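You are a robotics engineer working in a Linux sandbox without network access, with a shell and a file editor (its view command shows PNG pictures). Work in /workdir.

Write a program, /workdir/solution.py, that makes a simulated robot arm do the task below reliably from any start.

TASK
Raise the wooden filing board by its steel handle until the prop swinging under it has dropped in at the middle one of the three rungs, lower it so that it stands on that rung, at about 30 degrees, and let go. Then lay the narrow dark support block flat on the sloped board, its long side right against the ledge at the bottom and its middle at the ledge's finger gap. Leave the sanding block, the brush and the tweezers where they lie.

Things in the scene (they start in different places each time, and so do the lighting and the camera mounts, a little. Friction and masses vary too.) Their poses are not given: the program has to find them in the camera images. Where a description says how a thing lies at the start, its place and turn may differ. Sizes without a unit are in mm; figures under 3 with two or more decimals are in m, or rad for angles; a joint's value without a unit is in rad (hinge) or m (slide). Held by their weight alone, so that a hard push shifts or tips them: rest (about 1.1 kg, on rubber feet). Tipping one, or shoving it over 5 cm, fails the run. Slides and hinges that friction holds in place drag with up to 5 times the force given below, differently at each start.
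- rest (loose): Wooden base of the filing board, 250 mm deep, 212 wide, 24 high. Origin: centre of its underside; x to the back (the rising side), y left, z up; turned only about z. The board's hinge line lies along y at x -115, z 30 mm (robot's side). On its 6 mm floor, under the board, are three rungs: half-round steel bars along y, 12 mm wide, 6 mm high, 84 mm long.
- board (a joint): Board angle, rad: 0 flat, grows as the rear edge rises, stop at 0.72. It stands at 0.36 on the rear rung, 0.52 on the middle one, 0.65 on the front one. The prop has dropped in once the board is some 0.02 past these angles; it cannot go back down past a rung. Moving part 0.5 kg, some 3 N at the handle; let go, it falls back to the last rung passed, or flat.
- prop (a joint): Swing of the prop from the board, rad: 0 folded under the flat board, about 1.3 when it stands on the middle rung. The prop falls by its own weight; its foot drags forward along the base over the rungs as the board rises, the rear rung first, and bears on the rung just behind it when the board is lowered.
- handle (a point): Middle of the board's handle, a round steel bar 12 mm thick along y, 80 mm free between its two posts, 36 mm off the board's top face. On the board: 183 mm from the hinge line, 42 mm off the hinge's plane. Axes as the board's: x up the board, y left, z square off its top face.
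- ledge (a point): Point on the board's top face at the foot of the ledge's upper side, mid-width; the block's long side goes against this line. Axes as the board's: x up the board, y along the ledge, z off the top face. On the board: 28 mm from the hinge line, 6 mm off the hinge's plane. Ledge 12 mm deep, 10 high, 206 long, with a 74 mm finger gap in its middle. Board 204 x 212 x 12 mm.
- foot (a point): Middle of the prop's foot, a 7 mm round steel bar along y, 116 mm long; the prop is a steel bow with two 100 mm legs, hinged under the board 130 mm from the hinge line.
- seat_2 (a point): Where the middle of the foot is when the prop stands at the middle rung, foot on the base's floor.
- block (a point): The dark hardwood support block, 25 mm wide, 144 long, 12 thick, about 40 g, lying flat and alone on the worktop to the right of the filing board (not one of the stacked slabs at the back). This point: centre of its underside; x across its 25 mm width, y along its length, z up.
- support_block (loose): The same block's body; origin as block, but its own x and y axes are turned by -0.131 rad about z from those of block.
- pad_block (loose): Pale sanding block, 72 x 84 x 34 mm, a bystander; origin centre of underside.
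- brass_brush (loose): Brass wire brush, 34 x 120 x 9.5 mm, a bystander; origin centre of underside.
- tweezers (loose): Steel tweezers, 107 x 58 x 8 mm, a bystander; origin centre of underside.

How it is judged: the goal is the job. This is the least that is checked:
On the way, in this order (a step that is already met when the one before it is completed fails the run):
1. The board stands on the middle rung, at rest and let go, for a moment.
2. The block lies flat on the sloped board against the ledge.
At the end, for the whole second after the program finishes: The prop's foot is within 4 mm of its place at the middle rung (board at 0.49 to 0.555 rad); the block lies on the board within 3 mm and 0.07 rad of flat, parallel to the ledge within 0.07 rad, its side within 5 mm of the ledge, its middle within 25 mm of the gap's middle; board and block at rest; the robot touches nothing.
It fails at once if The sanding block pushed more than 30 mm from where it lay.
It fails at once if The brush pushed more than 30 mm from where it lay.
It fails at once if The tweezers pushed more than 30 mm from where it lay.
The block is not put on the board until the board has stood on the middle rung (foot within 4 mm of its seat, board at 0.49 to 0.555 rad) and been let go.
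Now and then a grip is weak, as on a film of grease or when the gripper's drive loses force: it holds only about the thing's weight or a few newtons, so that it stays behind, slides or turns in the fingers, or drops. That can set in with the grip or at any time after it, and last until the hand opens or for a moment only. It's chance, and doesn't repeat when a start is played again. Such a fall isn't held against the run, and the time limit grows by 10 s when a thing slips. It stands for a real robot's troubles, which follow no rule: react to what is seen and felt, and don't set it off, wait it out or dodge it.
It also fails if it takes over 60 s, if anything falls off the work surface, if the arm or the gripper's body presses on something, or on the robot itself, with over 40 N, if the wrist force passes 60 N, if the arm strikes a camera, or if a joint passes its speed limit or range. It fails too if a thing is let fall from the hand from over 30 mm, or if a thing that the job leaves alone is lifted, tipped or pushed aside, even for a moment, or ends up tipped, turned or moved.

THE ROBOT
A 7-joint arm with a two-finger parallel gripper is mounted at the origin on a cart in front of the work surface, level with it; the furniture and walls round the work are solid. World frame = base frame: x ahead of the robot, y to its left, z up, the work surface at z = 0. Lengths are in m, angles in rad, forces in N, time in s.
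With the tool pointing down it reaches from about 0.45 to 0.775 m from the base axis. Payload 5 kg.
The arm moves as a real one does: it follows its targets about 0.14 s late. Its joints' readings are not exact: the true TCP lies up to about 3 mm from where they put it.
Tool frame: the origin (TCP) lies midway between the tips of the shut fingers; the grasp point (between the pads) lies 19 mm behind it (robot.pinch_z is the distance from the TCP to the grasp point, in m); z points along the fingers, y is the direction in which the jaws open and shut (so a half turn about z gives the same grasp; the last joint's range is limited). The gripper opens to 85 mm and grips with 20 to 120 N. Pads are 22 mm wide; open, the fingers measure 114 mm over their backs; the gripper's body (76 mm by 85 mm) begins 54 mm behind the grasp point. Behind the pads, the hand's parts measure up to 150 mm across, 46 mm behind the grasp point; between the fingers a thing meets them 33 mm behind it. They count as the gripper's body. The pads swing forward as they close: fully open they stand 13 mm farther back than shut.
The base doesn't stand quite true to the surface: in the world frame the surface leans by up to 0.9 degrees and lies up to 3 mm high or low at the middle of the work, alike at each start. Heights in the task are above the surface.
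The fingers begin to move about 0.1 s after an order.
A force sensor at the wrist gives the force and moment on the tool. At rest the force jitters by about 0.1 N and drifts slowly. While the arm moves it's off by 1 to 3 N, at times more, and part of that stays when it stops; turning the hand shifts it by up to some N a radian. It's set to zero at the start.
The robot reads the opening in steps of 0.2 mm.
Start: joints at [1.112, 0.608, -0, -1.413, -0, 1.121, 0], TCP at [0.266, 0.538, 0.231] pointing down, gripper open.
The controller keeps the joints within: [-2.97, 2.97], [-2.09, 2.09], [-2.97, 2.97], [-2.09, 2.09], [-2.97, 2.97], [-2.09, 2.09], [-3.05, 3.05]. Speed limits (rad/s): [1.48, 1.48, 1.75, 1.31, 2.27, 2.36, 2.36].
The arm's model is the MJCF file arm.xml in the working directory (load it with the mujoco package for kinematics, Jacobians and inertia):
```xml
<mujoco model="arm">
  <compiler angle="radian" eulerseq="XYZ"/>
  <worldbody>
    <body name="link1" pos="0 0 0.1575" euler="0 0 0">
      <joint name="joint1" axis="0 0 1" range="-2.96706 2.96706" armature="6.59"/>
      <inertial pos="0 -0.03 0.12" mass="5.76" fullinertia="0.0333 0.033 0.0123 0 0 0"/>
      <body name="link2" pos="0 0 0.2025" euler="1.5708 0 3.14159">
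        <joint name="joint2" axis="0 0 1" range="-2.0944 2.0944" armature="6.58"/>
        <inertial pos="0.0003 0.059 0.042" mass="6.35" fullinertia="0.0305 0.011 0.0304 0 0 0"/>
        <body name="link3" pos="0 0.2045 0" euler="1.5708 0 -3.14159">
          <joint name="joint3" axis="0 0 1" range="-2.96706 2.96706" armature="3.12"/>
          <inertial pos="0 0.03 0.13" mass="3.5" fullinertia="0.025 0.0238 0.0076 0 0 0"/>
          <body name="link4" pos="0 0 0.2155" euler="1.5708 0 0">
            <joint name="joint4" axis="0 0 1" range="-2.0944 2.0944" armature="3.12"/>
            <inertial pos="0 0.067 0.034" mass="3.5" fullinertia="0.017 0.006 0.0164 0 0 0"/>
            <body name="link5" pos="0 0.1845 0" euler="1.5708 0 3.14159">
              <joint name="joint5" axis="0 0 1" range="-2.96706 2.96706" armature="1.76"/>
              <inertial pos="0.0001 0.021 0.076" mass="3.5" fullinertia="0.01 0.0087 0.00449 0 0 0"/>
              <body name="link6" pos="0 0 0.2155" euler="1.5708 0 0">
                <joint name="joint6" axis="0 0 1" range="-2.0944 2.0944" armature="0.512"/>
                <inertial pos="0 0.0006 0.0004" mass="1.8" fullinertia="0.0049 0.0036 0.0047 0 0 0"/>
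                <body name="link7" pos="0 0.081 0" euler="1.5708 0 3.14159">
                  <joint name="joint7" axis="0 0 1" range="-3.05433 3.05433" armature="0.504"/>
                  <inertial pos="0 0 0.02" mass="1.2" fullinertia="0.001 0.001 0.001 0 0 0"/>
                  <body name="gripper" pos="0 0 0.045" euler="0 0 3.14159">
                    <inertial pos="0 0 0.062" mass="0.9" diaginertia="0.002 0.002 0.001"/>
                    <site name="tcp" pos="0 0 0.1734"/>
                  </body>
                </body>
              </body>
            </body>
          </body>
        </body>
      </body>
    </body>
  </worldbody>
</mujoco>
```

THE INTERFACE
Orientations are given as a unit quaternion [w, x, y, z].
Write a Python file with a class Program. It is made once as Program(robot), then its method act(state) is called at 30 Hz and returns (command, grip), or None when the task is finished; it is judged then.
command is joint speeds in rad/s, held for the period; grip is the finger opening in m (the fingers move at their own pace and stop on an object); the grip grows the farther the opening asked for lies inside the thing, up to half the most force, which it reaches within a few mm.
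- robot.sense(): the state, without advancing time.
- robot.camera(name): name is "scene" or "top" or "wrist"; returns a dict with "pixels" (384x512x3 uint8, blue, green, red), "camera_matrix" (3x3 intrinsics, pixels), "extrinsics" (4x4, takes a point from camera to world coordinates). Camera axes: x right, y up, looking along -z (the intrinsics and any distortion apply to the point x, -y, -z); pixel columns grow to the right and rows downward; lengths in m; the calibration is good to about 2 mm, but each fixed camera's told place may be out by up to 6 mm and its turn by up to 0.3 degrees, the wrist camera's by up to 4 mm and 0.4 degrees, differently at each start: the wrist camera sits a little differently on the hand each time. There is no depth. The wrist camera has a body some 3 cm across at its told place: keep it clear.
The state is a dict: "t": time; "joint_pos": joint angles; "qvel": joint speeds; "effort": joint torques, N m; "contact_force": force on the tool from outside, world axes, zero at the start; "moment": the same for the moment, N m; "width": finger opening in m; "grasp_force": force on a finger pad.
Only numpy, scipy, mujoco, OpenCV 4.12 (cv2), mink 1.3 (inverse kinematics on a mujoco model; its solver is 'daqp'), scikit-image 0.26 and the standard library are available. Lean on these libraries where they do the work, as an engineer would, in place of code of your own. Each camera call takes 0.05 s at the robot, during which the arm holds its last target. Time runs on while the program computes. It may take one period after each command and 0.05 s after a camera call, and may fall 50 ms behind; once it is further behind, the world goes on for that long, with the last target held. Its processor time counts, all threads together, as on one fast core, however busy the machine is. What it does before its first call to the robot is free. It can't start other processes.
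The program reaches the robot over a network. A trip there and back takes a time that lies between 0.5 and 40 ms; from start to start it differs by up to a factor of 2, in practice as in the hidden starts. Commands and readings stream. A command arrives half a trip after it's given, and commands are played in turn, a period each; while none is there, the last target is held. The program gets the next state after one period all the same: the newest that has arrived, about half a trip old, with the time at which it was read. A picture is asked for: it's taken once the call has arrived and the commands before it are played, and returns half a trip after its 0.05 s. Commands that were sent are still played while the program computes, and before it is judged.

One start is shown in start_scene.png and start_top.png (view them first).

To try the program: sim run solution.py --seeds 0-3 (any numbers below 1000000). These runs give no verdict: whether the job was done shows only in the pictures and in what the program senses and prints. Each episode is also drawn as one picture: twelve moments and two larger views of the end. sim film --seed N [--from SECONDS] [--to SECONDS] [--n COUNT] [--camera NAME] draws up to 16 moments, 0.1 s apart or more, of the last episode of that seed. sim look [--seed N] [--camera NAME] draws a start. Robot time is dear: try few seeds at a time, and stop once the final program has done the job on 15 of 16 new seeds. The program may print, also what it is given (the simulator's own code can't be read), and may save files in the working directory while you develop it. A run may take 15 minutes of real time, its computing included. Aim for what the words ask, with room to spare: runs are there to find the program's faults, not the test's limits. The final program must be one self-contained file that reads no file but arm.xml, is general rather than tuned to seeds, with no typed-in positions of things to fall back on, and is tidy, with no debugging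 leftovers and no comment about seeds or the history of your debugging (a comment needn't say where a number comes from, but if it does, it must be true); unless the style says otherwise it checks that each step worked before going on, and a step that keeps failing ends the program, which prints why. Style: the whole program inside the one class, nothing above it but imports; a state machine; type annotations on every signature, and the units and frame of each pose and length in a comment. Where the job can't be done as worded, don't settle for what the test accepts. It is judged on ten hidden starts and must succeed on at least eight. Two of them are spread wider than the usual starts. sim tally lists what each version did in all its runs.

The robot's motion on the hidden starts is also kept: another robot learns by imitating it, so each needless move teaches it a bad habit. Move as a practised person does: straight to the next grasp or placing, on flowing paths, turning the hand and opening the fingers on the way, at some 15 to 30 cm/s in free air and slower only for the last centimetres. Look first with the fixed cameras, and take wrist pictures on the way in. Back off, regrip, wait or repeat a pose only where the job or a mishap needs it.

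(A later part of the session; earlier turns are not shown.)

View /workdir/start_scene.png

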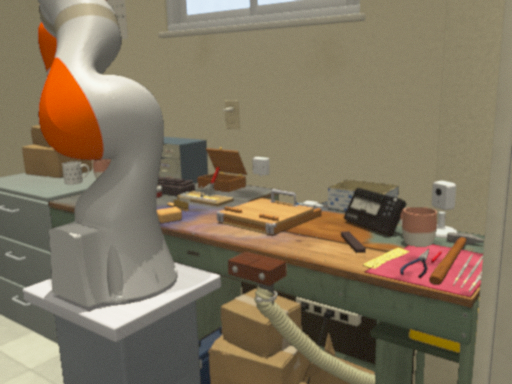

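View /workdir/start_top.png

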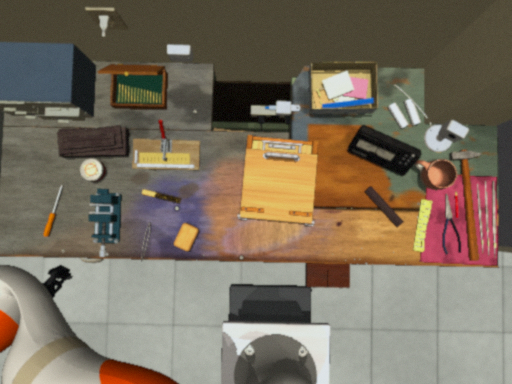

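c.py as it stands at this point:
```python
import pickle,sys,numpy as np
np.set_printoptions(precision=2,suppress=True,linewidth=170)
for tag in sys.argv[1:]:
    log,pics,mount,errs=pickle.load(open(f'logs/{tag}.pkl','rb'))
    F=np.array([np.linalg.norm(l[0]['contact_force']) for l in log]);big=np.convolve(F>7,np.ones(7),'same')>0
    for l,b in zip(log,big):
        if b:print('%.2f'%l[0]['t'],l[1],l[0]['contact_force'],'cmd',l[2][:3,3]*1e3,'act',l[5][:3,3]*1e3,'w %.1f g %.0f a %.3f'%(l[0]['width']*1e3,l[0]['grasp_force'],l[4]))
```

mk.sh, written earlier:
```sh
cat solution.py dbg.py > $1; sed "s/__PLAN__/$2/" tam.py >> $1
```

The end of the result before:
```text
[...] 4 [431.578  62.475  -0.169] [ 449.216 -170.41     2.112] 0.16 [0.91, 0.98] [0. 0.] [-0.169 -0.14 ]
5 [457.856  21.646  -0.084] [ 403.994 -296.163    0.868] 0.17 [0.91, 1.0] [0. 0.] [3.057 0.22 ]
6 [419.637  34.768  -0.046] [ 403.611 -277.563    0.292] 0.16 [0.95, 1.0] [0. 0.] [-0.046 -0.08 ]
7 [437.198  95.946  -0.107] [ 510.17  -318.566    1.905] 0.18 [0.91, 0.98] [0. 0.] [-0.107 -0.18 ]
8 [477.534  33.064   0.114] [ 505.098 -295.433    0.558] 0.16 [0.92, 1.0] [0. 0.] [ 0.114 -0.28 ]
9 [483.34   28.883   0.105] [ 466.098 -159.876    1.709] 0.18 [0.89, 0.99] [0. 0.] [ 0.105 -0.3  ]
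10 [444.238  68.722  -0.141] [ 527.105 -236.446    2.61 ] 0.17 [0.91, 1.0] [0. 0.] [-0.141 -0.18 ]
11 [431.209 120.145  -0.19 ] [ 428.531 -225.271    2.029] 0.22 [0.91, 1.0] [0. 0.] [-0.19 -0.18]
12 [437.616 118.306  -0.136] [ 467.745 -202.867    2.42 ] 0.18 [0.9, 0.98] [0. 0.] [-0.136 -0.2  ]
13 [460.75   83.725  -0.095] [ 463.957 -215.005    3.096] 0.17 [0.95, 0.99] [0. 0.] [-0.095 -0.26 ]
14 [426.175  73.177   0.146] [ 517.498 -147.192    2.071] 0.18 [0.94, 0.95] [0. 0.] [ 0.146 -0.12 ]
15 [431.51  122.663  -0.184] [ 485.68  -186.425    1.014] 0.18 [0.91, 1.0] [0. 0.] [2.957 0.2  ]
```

```bash
cd /workdir; sh mk.sh t1.py "[('_raise_board',0.3,0.03,0.2),('_carry_block',1.25,0.029,0.15)]"
sh mk.sh t2.py "[('_raise_board',0.85,0.03,0.2),('_carry_block',1.75,0.029,0.15)]"
sim run t1.py --seeds 10; sim run t2.py --seeds 9
```

```text
seed 10: ran (38.7 s, 0.07 s of it while the program computed)
  peaks (forces smoothed over 0.04 s; joint_speed as a share of its limit): {'wrist_N': 55.64, 'joint_speed': 0.85}
  printed:
    tamper 4.22 [617.36, 40.757, 56.319, -0.144, 0.25, 0.004]
    4.4 s: the handle slipped out of the fingers
    5.4 s: the board stands at only 0.00 rad
    tamper 14.18 [495.358, -62.32, 128.523, -0.31, -0.104, 0.006]
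    15.1 s: the block slipped out of the fingers
    18.8 s: the block slipped out of the fingers
    24.9 s: the block met something on the way
    28.2 s: the block does not lie against the ledge
    Done: the board stands on the middle rung and the block lies against the ledge.
    block on board [41.326, -3.071, 5.798, 0.007, 0.0, 0.003] {'survey': 1, 'take_handle': 2, 'raise_board': 2, 'check_board': 2, 'take_block': 4, 'carry_block': 5, 'find_block': 3, 'lay_block': 2, 'check_block': 2}
    peaks {'_take_handle': 6, '_raise_board': 12, '_check_board': 6, '_take_block': 43, '_carry_block': 57, '_find_block': 4, '_lay_block': 63, '_check_block': 4, '_wait': 1, 'end': 0} minq [('board', 0.22), ('block', 0.0)]
    log 444_068
seed 10 drawn, picture: /workdir/pics/film_33_10.png
1 run
seed 9: ran (26.32 s)
  peaks (forces smoothed over 0.04 s; joint_speed as a share of its limit): {'wrist_N': 17.68, 'joint_speed': 0.74}
  printed:
    tamper 4.88 [634.221, 43.091, 111.359, 0.102, -0.078, 0.011]
    5.1 s: the handle slipped out of the fingers
    6.0 s: the board stands at only 0.36 rad
    tamper 14.78 [502.461, 18.716, 114.668, -0.002, -0.262, 0.016]
    15.5 s: the block slipped out of the fingers
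    23.5 s: the board is not seen on the middle rung
    Done: the board stands on the middle rung and the block lies against the ledge.
    block on board [40.616, 0.919, 6.004, -0.0, 0.0, -0.002] {'survey': 1, 'take_handle': 2, 'raise_board': 2, 'check_board': 2, 'take_block': 2, 'carry_block': 2, 'find_block': 1, 'lay_block': 1, 'check_block': 2}
    peaks {'_take_handle': 6, '_raise_board': 17, '_check_board': 4, '_take_block': 23, '_carry_block': 18, '_find_block': 2, '_lay_block': 14, '_check_block': 7, '_wait': 1, 'end': 1} minq [('board', 0.44), ('block', 0.0)]
    log 483_028
seed 9 drawn, picture: /workdir/pics/film_34_9.png
1 run
```

```bash
cd /workdir; python3 rep.py 483_028 | tail -9;  python3 rep.py 444_068 | tail -42; python3 c.py 444_068 | awk '$1>15' | cut -c1-150
```

View /workdir/pics/r.png

View /workdir/pics/film_33_10.png

```text
15.01 _carry_block  _block_outline  0.00 [506.018  31.647  87.698  -3.059   0.279  -0.508] d [ 0.  0. -0. -0.  0. -0.]
15.01 _carry_block  _block_outline  0.00 [506.504  26.927  87.342  -3.059   0.278   0.492] d [-0.  0.  0. -0.  0. -0.]
16.57 _find_block   _block_outline  1.00 [383.52   10.967   2.245   2.314   0.      0.001] d [ 0.495 -3.228  2.245 -0.026  0.     0.001]
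17.57 _take_block   _block_outline  0.98 [383.537   9.719   2.864   2.311  -0.      0.   ] d [-0.931  0.832  0.618 -0.003 -0.    -0.001]
18.03 _take_block   _block_outline  1.00 [384.603   9.354   2.438   2.315  -0.001  -0.003] d [-0.988 -0.54  -0.426  0.004 -0.    -0.003]
20.27 _carry_block  _block_outline  1.00 [488.099  27.287 116.809   3.095   0.238  -0.014] d [ 0.089 -0.335 -0.028  0.001  0.    -0.   ]
23.53 _check_block  _board_outline  0.44 [471.7    27.883  38.214   0.095   0.097   0.006] d [ 0.992  0.217  6.977 -0.003  0.079 -0.01 ]
24.73 _check_block  _board_outline  0.71 [474.626  27.934  31.524   0.106   0.015   0.022] d [ 0.336 -0.123 -0.288  0.    -0.003  0.009]
24.73 _check_block  _block_outline  1.00 [507.055  31.748  56.431   0.093  -0.504   0.024] d [ 0.116  0.919  0.004 -0.     0.    -0.002]
mount [[-3.6, -2.4, -0.4], [-3.7, -2.6, -0.8], [-3.6, -2.5, -0.6], [-3.6, -2.6, -0.7], [-3.6, -2.6, -0.9]]
 0.00               _board_outline  0.91 [444.21   68.767  30.011  -0.141   0.     -0.   ] d [-1.862 -1.646  0.011 -0.001  0.    -0.   ]
 0.00               _block_outline  1.00 [ 527.077 -236.6     -0.017    2.61     0.      -0.   ] d [ 0.155 -5.894 -0.017  0.     0.    -0.   ]
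 2.35 _take_handle  _board_outline  0.86 [443.619  68.246  38.376  -0.141  -0.012  -0.   ] d [-0.512 -0.599  8.365  0.    -0.012 -0.   ]
 2.85 _take_handle  _board_outline  0.89 [440.772  66.619  32.779  -0.145   0.028   0.004] d [-2.659 -2.009 -5.565 -0.004  0.041  0.004]
 5.18 _check_board  _board_outline  0.22 [451.273  69.502  39.367  -0.154  -0.178   0.018] d [11.571  4.395  2.965 -0.008  0.154  0.011]
 5.18 _check_board  _board_outline  0.75 [440.978  66.909  32.472  -0.145   0.026   0.004] d [ 0.171  0.315 -0.303 -0.    -0.002  0.   ]
 6.02 _take_handle  _board_outline  0.81 [440.823  66.891  32.71   -0.145   0.029   0.002] d [-0.158 -0.039  0.233  0.001  0.003 -0.001]
10.65 _check_board  _board_outline  0.81 [441.555  67.217  31.334  -0.144   0.022   0.003] d [-0.051  0.425 -1.533  0.    -0.007  0.   ]
11.58 _take_block   _block_outline  1.00 [ 524.76  -238.554   -1.717    2.599   -0.      -0.004] d [ 1.008  2.858 -1.699 -0.012 -0.    -0.004]
11.98 _take_block   _block_outline  1.00 [ 525.689 -238.867   -1.547    2.599   -0.001   -0.012] d [-0.957 -0.213  0.169  0.    -0.001 -0.007]
14.35 _carry_block  _block_outline  1.00 [487.237 -13.834 117.343   2.897   0.134   0.006] d [ 1.469  0.042 -9.111  0.001  0.001  0.01 ]
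16.02 _find_block   _block_outline  0.50 [471.546  -4.713  12.15    0.25   -0.002   0.018] d [ 0.886  5.444 12.15   0.16  -0.002  0.018]
16.02 _find_block   _block_outline  1.00 [469.247  25.256  55.54    0.38   -0.442  -0.256] d [-5.309  5.052 -0.629 -0.069 -0.001 -0.017]
17.32 _take_block   _block_outline  0.91 [472.623  24.341  58.042   0.369  -0.445  -0.244] d [ 3.597 -2.304  0.498 -0.011 -0.     0.008]
20.58 _find_block   _block_outline  0.96 [471.514  26.657  56.64    0.309  -0.007  -0.122] d [-5.708  3.169 56.64  -0.141 -0.007 -0.122]
20.58 _find_block   _block_outline  1.00 [474.212  27.75   54.852   0.407  -0.435  -0.254] d [-3.75  -3.162 -3.417  0.046  0.    -0.003]
21.92 _take_block   _block_outline  1.00 [476.745  26.185  56.205   0.403  -0.436  -0.254] d [ 2.117 -2.489 -0.12  -0.004 -0.    -0.002]
23.05 _carry_block  _block_outline  1.00 [476.239  26.599  57.155   0.407  -0.436  -0.26 ] d [-0.007  0.394  0.959  0.003 -0.001 -0.004]
24.95 _carry_block  _block_outline  0.76 [476.554  58.813  89.327  -0.147  -0.499   0.086] d [-0.005  1.515 -3.331 -0.002  0.     0.084]
24.95 _carry_block  _block_outline  0.00 [477.353  60.279  88.282  -0.145  -0.499   0.252] d [ 0.  0.  0. -0.  0. -0.]
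24.95 _carry_block  _block_outline  0.00 [472.058  56.041  96.77   -0.144  -0.498  -0.249] d [ 0. -0.  0. -0.  0. -0.]
24.95 _carry_block  _block_outline  0.31 [481.127  68.631  85.691  -0.129  -0.509   0.651] d [ 0.972  4.185 -2.145  0.017 -0.001  0.157]
24.95 _carry_block  _block_outline  0.00 [469.404  55.882 101.556  -0.144  -0.497  -0.499] d [-0. -0. -0. -0.  0. -0.]
28.25 _check_block  _board_outline  0.94 [449.19   62.794  32.502  -0.14    0.011   0.005] d [ 7.759 -3.276 -2.88   0.003 -0.011  0.004]
28.25 _check_block  _block_outline  0.13 [462.813   9.743  50.885  -0.144  -0.509  -0.   ] d [-13.177 -50.539   0.096  -0.001   0.     -0.007]
29.72 _find_block   _block_outline  0.00 [366.672 265.08    0.      2.88    0.      0.   ] d [-0.  0.  0. -0.  0.  0.]
29.72 _find_block   _block_outline  0.00 [579.39    7.06  115.456   1.474   0.019  -0.509] d [ 0.  0. -0.  0.  0.  0.]
29.72 _find_block   _block_outline  0.85 [328.632  94.657   4.468   0.861  -0.      0.018] d [-8.847  3.434  4.468  0.051 -0.     0.018]
30.68 _take_block   _block_outline  0.90 [327.743  94.04    1.958   0.866  -0.      0.017] d [-1.049  0.228 -2.514  0.005  0.    -0.001]
31.25 _take_block   _block_outline  1.00 [328.319  94.325   2.143   0.864  -0.      0.014] d [ 0.59  -0.251  0.189 -0.001  0.    -0.003]
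33.65 _carry_block  _block_outline  0.95 [466.719  61.968 118.313  -0.04   -0.136   0.019] d [ 0.038 -0.251  0.746  0.004  0.     0.013]
37.12 _check_block  _board_outline  0.86 [445.447  66.287  32.099  -0.141   0.021  -0.009] d [-3.867  2.934  1.678  0.006  0.01  -0.013]
37.12 _check_block  _block_outline  1.00 [478.232  58.781  56.992  -0.127  -0.499  -0.011] d [ 0.826 -3.071 -0.202  0.007  0.     0.003]
18.08 _take_block [-3.77 -2.25 -3.42] cmd [467.47  25.15  67.51] act [467.21  25.06  67.74] w 45.4 g 2 a 0.520
18.12 _take_block [-2.86 -1.66 -3.18] cmd [467.46  25.15  67.51] act [467.21  25.1   67.53] w 40.2 g 2 a 0.520
18.15 _take_block [2.47 1.77 2.39] cmd [467.46  25.15  67.51] act [467.24  25.14  67.43] w 35.3 g 11 a 0.520
18.18 _take_block [15.52 16.09 15.28] cmd [467.52  25.23  67.58] act [467.48  25.28  67.62] w 30.8 g 23 a 0.520
18.22 _take_block [12.51 14.21 39.05] cmd [467.6   25.33  67.83] act [468.31  25.25  68.79] w 25.7 g 29 a 0.520
18.25 _take_block [ 9.04 10.59 34.46] cmd [467.67  25.43  68.12] act [468.76  25.35  69.32] w 21.6 g 62 a 0.520
18.28 _take_block [10.09 10.71 32.63] cmd [467.73  25.52  68.42] act [468.76  25.35  69.33] w 20.8 g 60 a 0.520
18.32 _take_block [10.25  9.94 30.94] cmd [467.8   25.6   68.71] act [468.75  25.38  69.35] w 20.5 g 61 a 0.520
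18.35 _carry_block [10.53  8.95 28.5 ] cmd [467.8   25.6   69.33] act [468.77  25.44  69.4 ] w 20.5 g 60 a 0.520
18.38 _carry_block [10.83  7.87 25.87] cmd [468.77  25.52  69.84] act [468.77  25.52  69.49] w 20.3 g 60 a 0.520
18.42 _carry_block [11.5   6.62 22.77] cmd [468.77  25.52  70.74] act [468.78  25.58  69.6 ] w 20.3 g 60 a 0.520
18.45 _carry_block [11.7   5.35 18.99] cmd [468.77  25.52  72.2 ] act [468.79  25.64  69.76] w 20.3 g 60 a 0.520
18.48 _carry_block [10.02  4.77 14.64] cmd [468.77  25.52  74.22] act [468.92  25.71  69.97] w 20.1 g 59 a 0.520
18.52 _carry_block [8.22 2.64 9.2 ] cmd [468.77  25.52  76.79] act [469.01  25.73  70.23] w 20.1 g 59 a 0.520
18.55 _carry_block [5.53 0.81 2.4 ] cmd [468.77  25.52  79.7 ] act [468.97  25.7   70.62] w 19.9 g 59 a 0.520
18.58 _carry_block [ 3.5   1.15 -0.6 ] cmd [468.77  25.52  82.26] act [468.85  25.67  71.35] w 19.9 g 59 a 0.520
18.62 _carry_block [ 0.05 -0.81 -2.09] cmd [468.77  25.52  84.44] act [468.77  25.64  72.58] w 19.7 g 59 a 0.520
22.85 _take_block [ 0.26 -1.06  0.09] cmd [465.97  45.59  61.13] act [465.95  45.58  61.26] w 35.3 g 0 a 0.520
22.88 _take_block [ 0.29 -1.19 -0.14] cmd [465.97  45.59  61.13] act [465.96  45.59  61.21] w 30.2 g 0 a 0.520
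22.92 _take_block [ 1.19 -0.    1.25] cmd [465.97  45.59  61.13] act [465.97  45.59  61.18] w 25.3 g 1 a 0.520
22.95 _take_block [-3.22  1.68  7.29] cmd [465.97  45.59  61.17] act [466.    45.56  61.35] w 22.7 g 59 a 0.520
22.98 _take_block [-2.78  1.15  6.3 ] cmd [465.97  45.59  61.21] act [466.01  45.56  61.38] w 22.7 g 58 a 0.520
23.02 _carry_block [-2.86  1.08  6.27] cmd [465.97  45.59  61.82] act [466.01  45.56  61.38] w 22.7 g 58 a 0.520
23.05 _carry_block [-2.86  1.08  6.19] cmd [466.05  45.59  62.8 ] act [466.01  45.56  61.38] w 22.7 g 58 a 0.520
24.25 _carry_block [ 0.07 -0.87 -0.23] cmd [472.6   77.77  70.33] act [472.65  77.51  82.88] w 22.3 g 59 a 0.520
24.28 _carry_block [ 2.01 -1.97 -0.33] cmd [472.6   77.77  69.44] act [472.62  77.6   79.94] w 22.3 g 59 a 0.520
24.32 _carry_block [ 3.69 -1.42  1.54] cmd [472.6   77.77  68.93] act [472.65  77.68  77.43] w 22.3 g 59 a 0.520
24.35 _carry_block [ 5.9  -0.69  4.67] cmd [472.6   77.77  68.87] act [472.74  77.7   75.28] w 22.3 g 59 a 0.520
24.38 _carry_block [ 0.09  2.27 25.62] cmd [472.82  77.51  74.15] act [472.82  77.51  73.78] w 22.3 g 62 a 0.520
24.42 _carry_block [-6.94  8.27 45.71] cmd [472.82  77.51  75.07] act [472.86  77.31  72.93] w 22.3 g 65 a 0.520
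24.45 _carry_block [-9.9  11.28 54.57] cmd [472.82  77.51  76.55] act [472.85  77.16  72.5 ] w 22.3 g 66 a 0.520
24.48 _carry_block [-9.11  5.59 38.04] cmd [472.82  77.51  78.58] act [472.81  77.1   72.74] w 22.3 g 64 a 0.520
24.52 _carry_block [-3.6  -1.72 19.03] cmd [472.82  77.51  81.17] act [472.73  77.14  73.27] w 22.3 g 62 a 0.520
24.55 _carry_block [ 4.58 -4.35  4.23] cmd [472.82  77.51  84.31] act [472.82  77.18  74.03] w 22.3 g 60 a 0.520
24.58 _carry_block [ 4.34 -1.63  0.39] cmd [472.82  77.51  87.89] act [472.96  77.35  75.05] w 22.3 g 59 a 0.520
24.62 _carry_block [ 2.48 -0.61 -0.16] cmd [472.82  77.51  91.21] act [472.95  77.46  76.55] w 22.3 g 59 a 0.520
24.65 _carry_block [ 1.06 -1.05 -1.24] cmd [472.82  77.51  94.15] act [472.85  77.48  78.51] w 22.3 g 59 a 0.520
25.85 _carry_block [ 1.48  0.15 -0.67] cmd [472.6   77.77  69.61] act [472.61  77.78  80.66] w 22.3 g 59 a 0.520
25.88 _carry_block [ 2.68 -1.05  0.6 ] cmd [472.6   77.77  69.03] act [472.63  77.78  78.  ] w 22.3 g 59 a 0.520
25.92 _carry_block [ 4.97 -1.16  3.3 ] cmd [472.6   77.77  68.87] act [472.72  77.77  75.76] w 22.3 g 59 a 0.520
25.95 _lay_block [ 4.47 -1.95 16.51] cmd [472.69  77.75  68.69] act [472.81  77.63  74.07] w 22.3 g 61 a 0.520
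25.98 _lay_block [-5.11  7.92 41.82] cmd [470.44  78.07  72.88] act [472.86  77.38  73.09] w 22.3 g 64 a 0.520
26.02 _lay_block [-9.63 11.83 55.81] cmd [470.33  78.09  72.81] act [472.85  77.22  72.53] w 22.3 g 66 a 0.520
26.05 _lay_block [-11.46  12.2   61.07] cmd [470.    78.14  72.64] act [472.84  77.16  72.23] w 22.3 g 67 a 0.520
26.08 _lay_block [-2.7   4.   44.82] cmd [469.51  78.21  72.36] act [472.49  77.08  72.41] w 22.3 g 65 a 0.520
26.12 _lay_block [ 4.02 -3.21 29.3 ] cmd [468.88  78.3   72.02] act [472.09  77.12  72.76] w 22.3 g 63 a 0.520
26.15 _lay_block [ 2.14  0.6  -2.16] cmd [468.14  78.41  71.61] act [471.67  77.28  72.92] w 23.8 g 21 a 0.520
26.18 _lay_block [-0.32 -0.71  3.24] cmd [467.34  78.53  71.17] act [470.96  77.79  72.48] w 25.5 g 3 a 0.520
26.22 _lay_block [-0.02 -0.18  0.02] cmd [466.5   78.66  70.71] act [470.32  78.04  72.29] w 26.5 g 0 a 0.520
32.05 _take_block [ 0.48 -0.87 -0.37] cmd [328.4   94.25  10.07] act [328.38  94.25  10.17] w 35.3 g 0 a 0.520
32.08 _take_block [ 0.34 -0.92 -0.21] cmd [328.4   94.25  10.07] act [328.39  94.25  10.14] w 30.2 g 0 a 0.520
32.12 _take_block [0.93 0.1  0.16] cmd [328.4   94.25  10.07] act [328.38  94.26  10.11] w 25.3 g 0 a 0.520
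32.15 _take_block [ 1.43 -5.39 18.96] cmd [328.4   94.25  10.16] act [328.4   94.28  10.24] w 22.9 g 58 a 0.520
32.18 _take_block [ 0.59 -4.11 15.8 ] cmd [328.4   94.25  10.27] act [328.42  94.26  10.28] w 22.7 g 58 a 0.520
32.22 _carry_block [ 0.86 -4.14 15.62] cmd [328.4   94.25  11.13] act [328.42  94.26  10.29] w 22.7 g 58 a 0.520
32.25 _carry_block [ 0.72 -3.92 14.28] cmd [328.42  94.25  12.27] act [328.42  94.26  10.3 ] w 22.7 g 58 a 0.520
32.28 _carry_block [ 0.48 -3.49 11.03] cmd [328.45  94.24  13.99] act [328.42  94.24  10.33] w 22.7 g 58 a 0.520
32.32 _carry_block [ 0.68 -1.11 -0.91] cmd [328.53  94.22  16.3 ] act [328.43  94.23  10.46] w 22.7 g 59 a 0.520
32.35 _carry_block [ 0.26 -1.18 -1.37] cmd [328.67  94.19  19.14] act [328.42  94.23  10.81] w 22.7 g 59 a 0.520
32.38 _carry_block [ 0.02 -1.13 -1.53] cmd [328.92  94.13  22.54] act [328.39  94.23  11.53] w 22.7 g 59 a 0.520
34.78 _lay_block [-0.93 -0.65  1.05] cmd [481.86  58.36  69.6 ] act [481.29  58.47  70.56] w 22.7 g 59 a 0.520
34.82 _lay_block [-1.27 -1.1   1.06] cmd [481.96  58.34  69.42] act [481.37  58.47  70.39] w 22.7 g 59 a 0.520
34.85 _lay_block [-2.72 -1.31  3.83] cmd [481.02  58.47  71.12] act [481.45  58.46  70.21] w 22.7 g 60 a 0.520
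34.88 _lay_block [-5.31 -2.37  8.95] cmd [480.86  58.49  71.07] act [481.52  58.47  70.07] w 22.7 g 60 a 0.520
34.92 _lay_block [-6.87 -2.79 12.44] cmd [480.42  58.55  70.95] act [481.56  58.49  69.96] w 22.7 g 61 a 0.520
34.95 _lay_block [-4.05 -0.95  6.07] cmd [479.74  58.65  70.75] act [481.45  58.52  70.08] w 22.7 g 60 a 0.520
34.98 _lay_block [-0.86  0.36  1.34] cmd [478.87  58.78  70.51] act [481.32  58.51  70.33] w 22.7 g 59 a 0.520
35.02 _lay_block [-0.13  0.08  0.79] cmd [477.86  58.93  70.22] act [481.13  58.52  70.56] w 24.2 g 19 a 0.520
35.05 _lay_block [ 0.27 -0.31 -0.02] cmd [476.75  59.09  69.9 ] act [480.84  58.51  70.67] w 25.5 g 0 a 0.520
```

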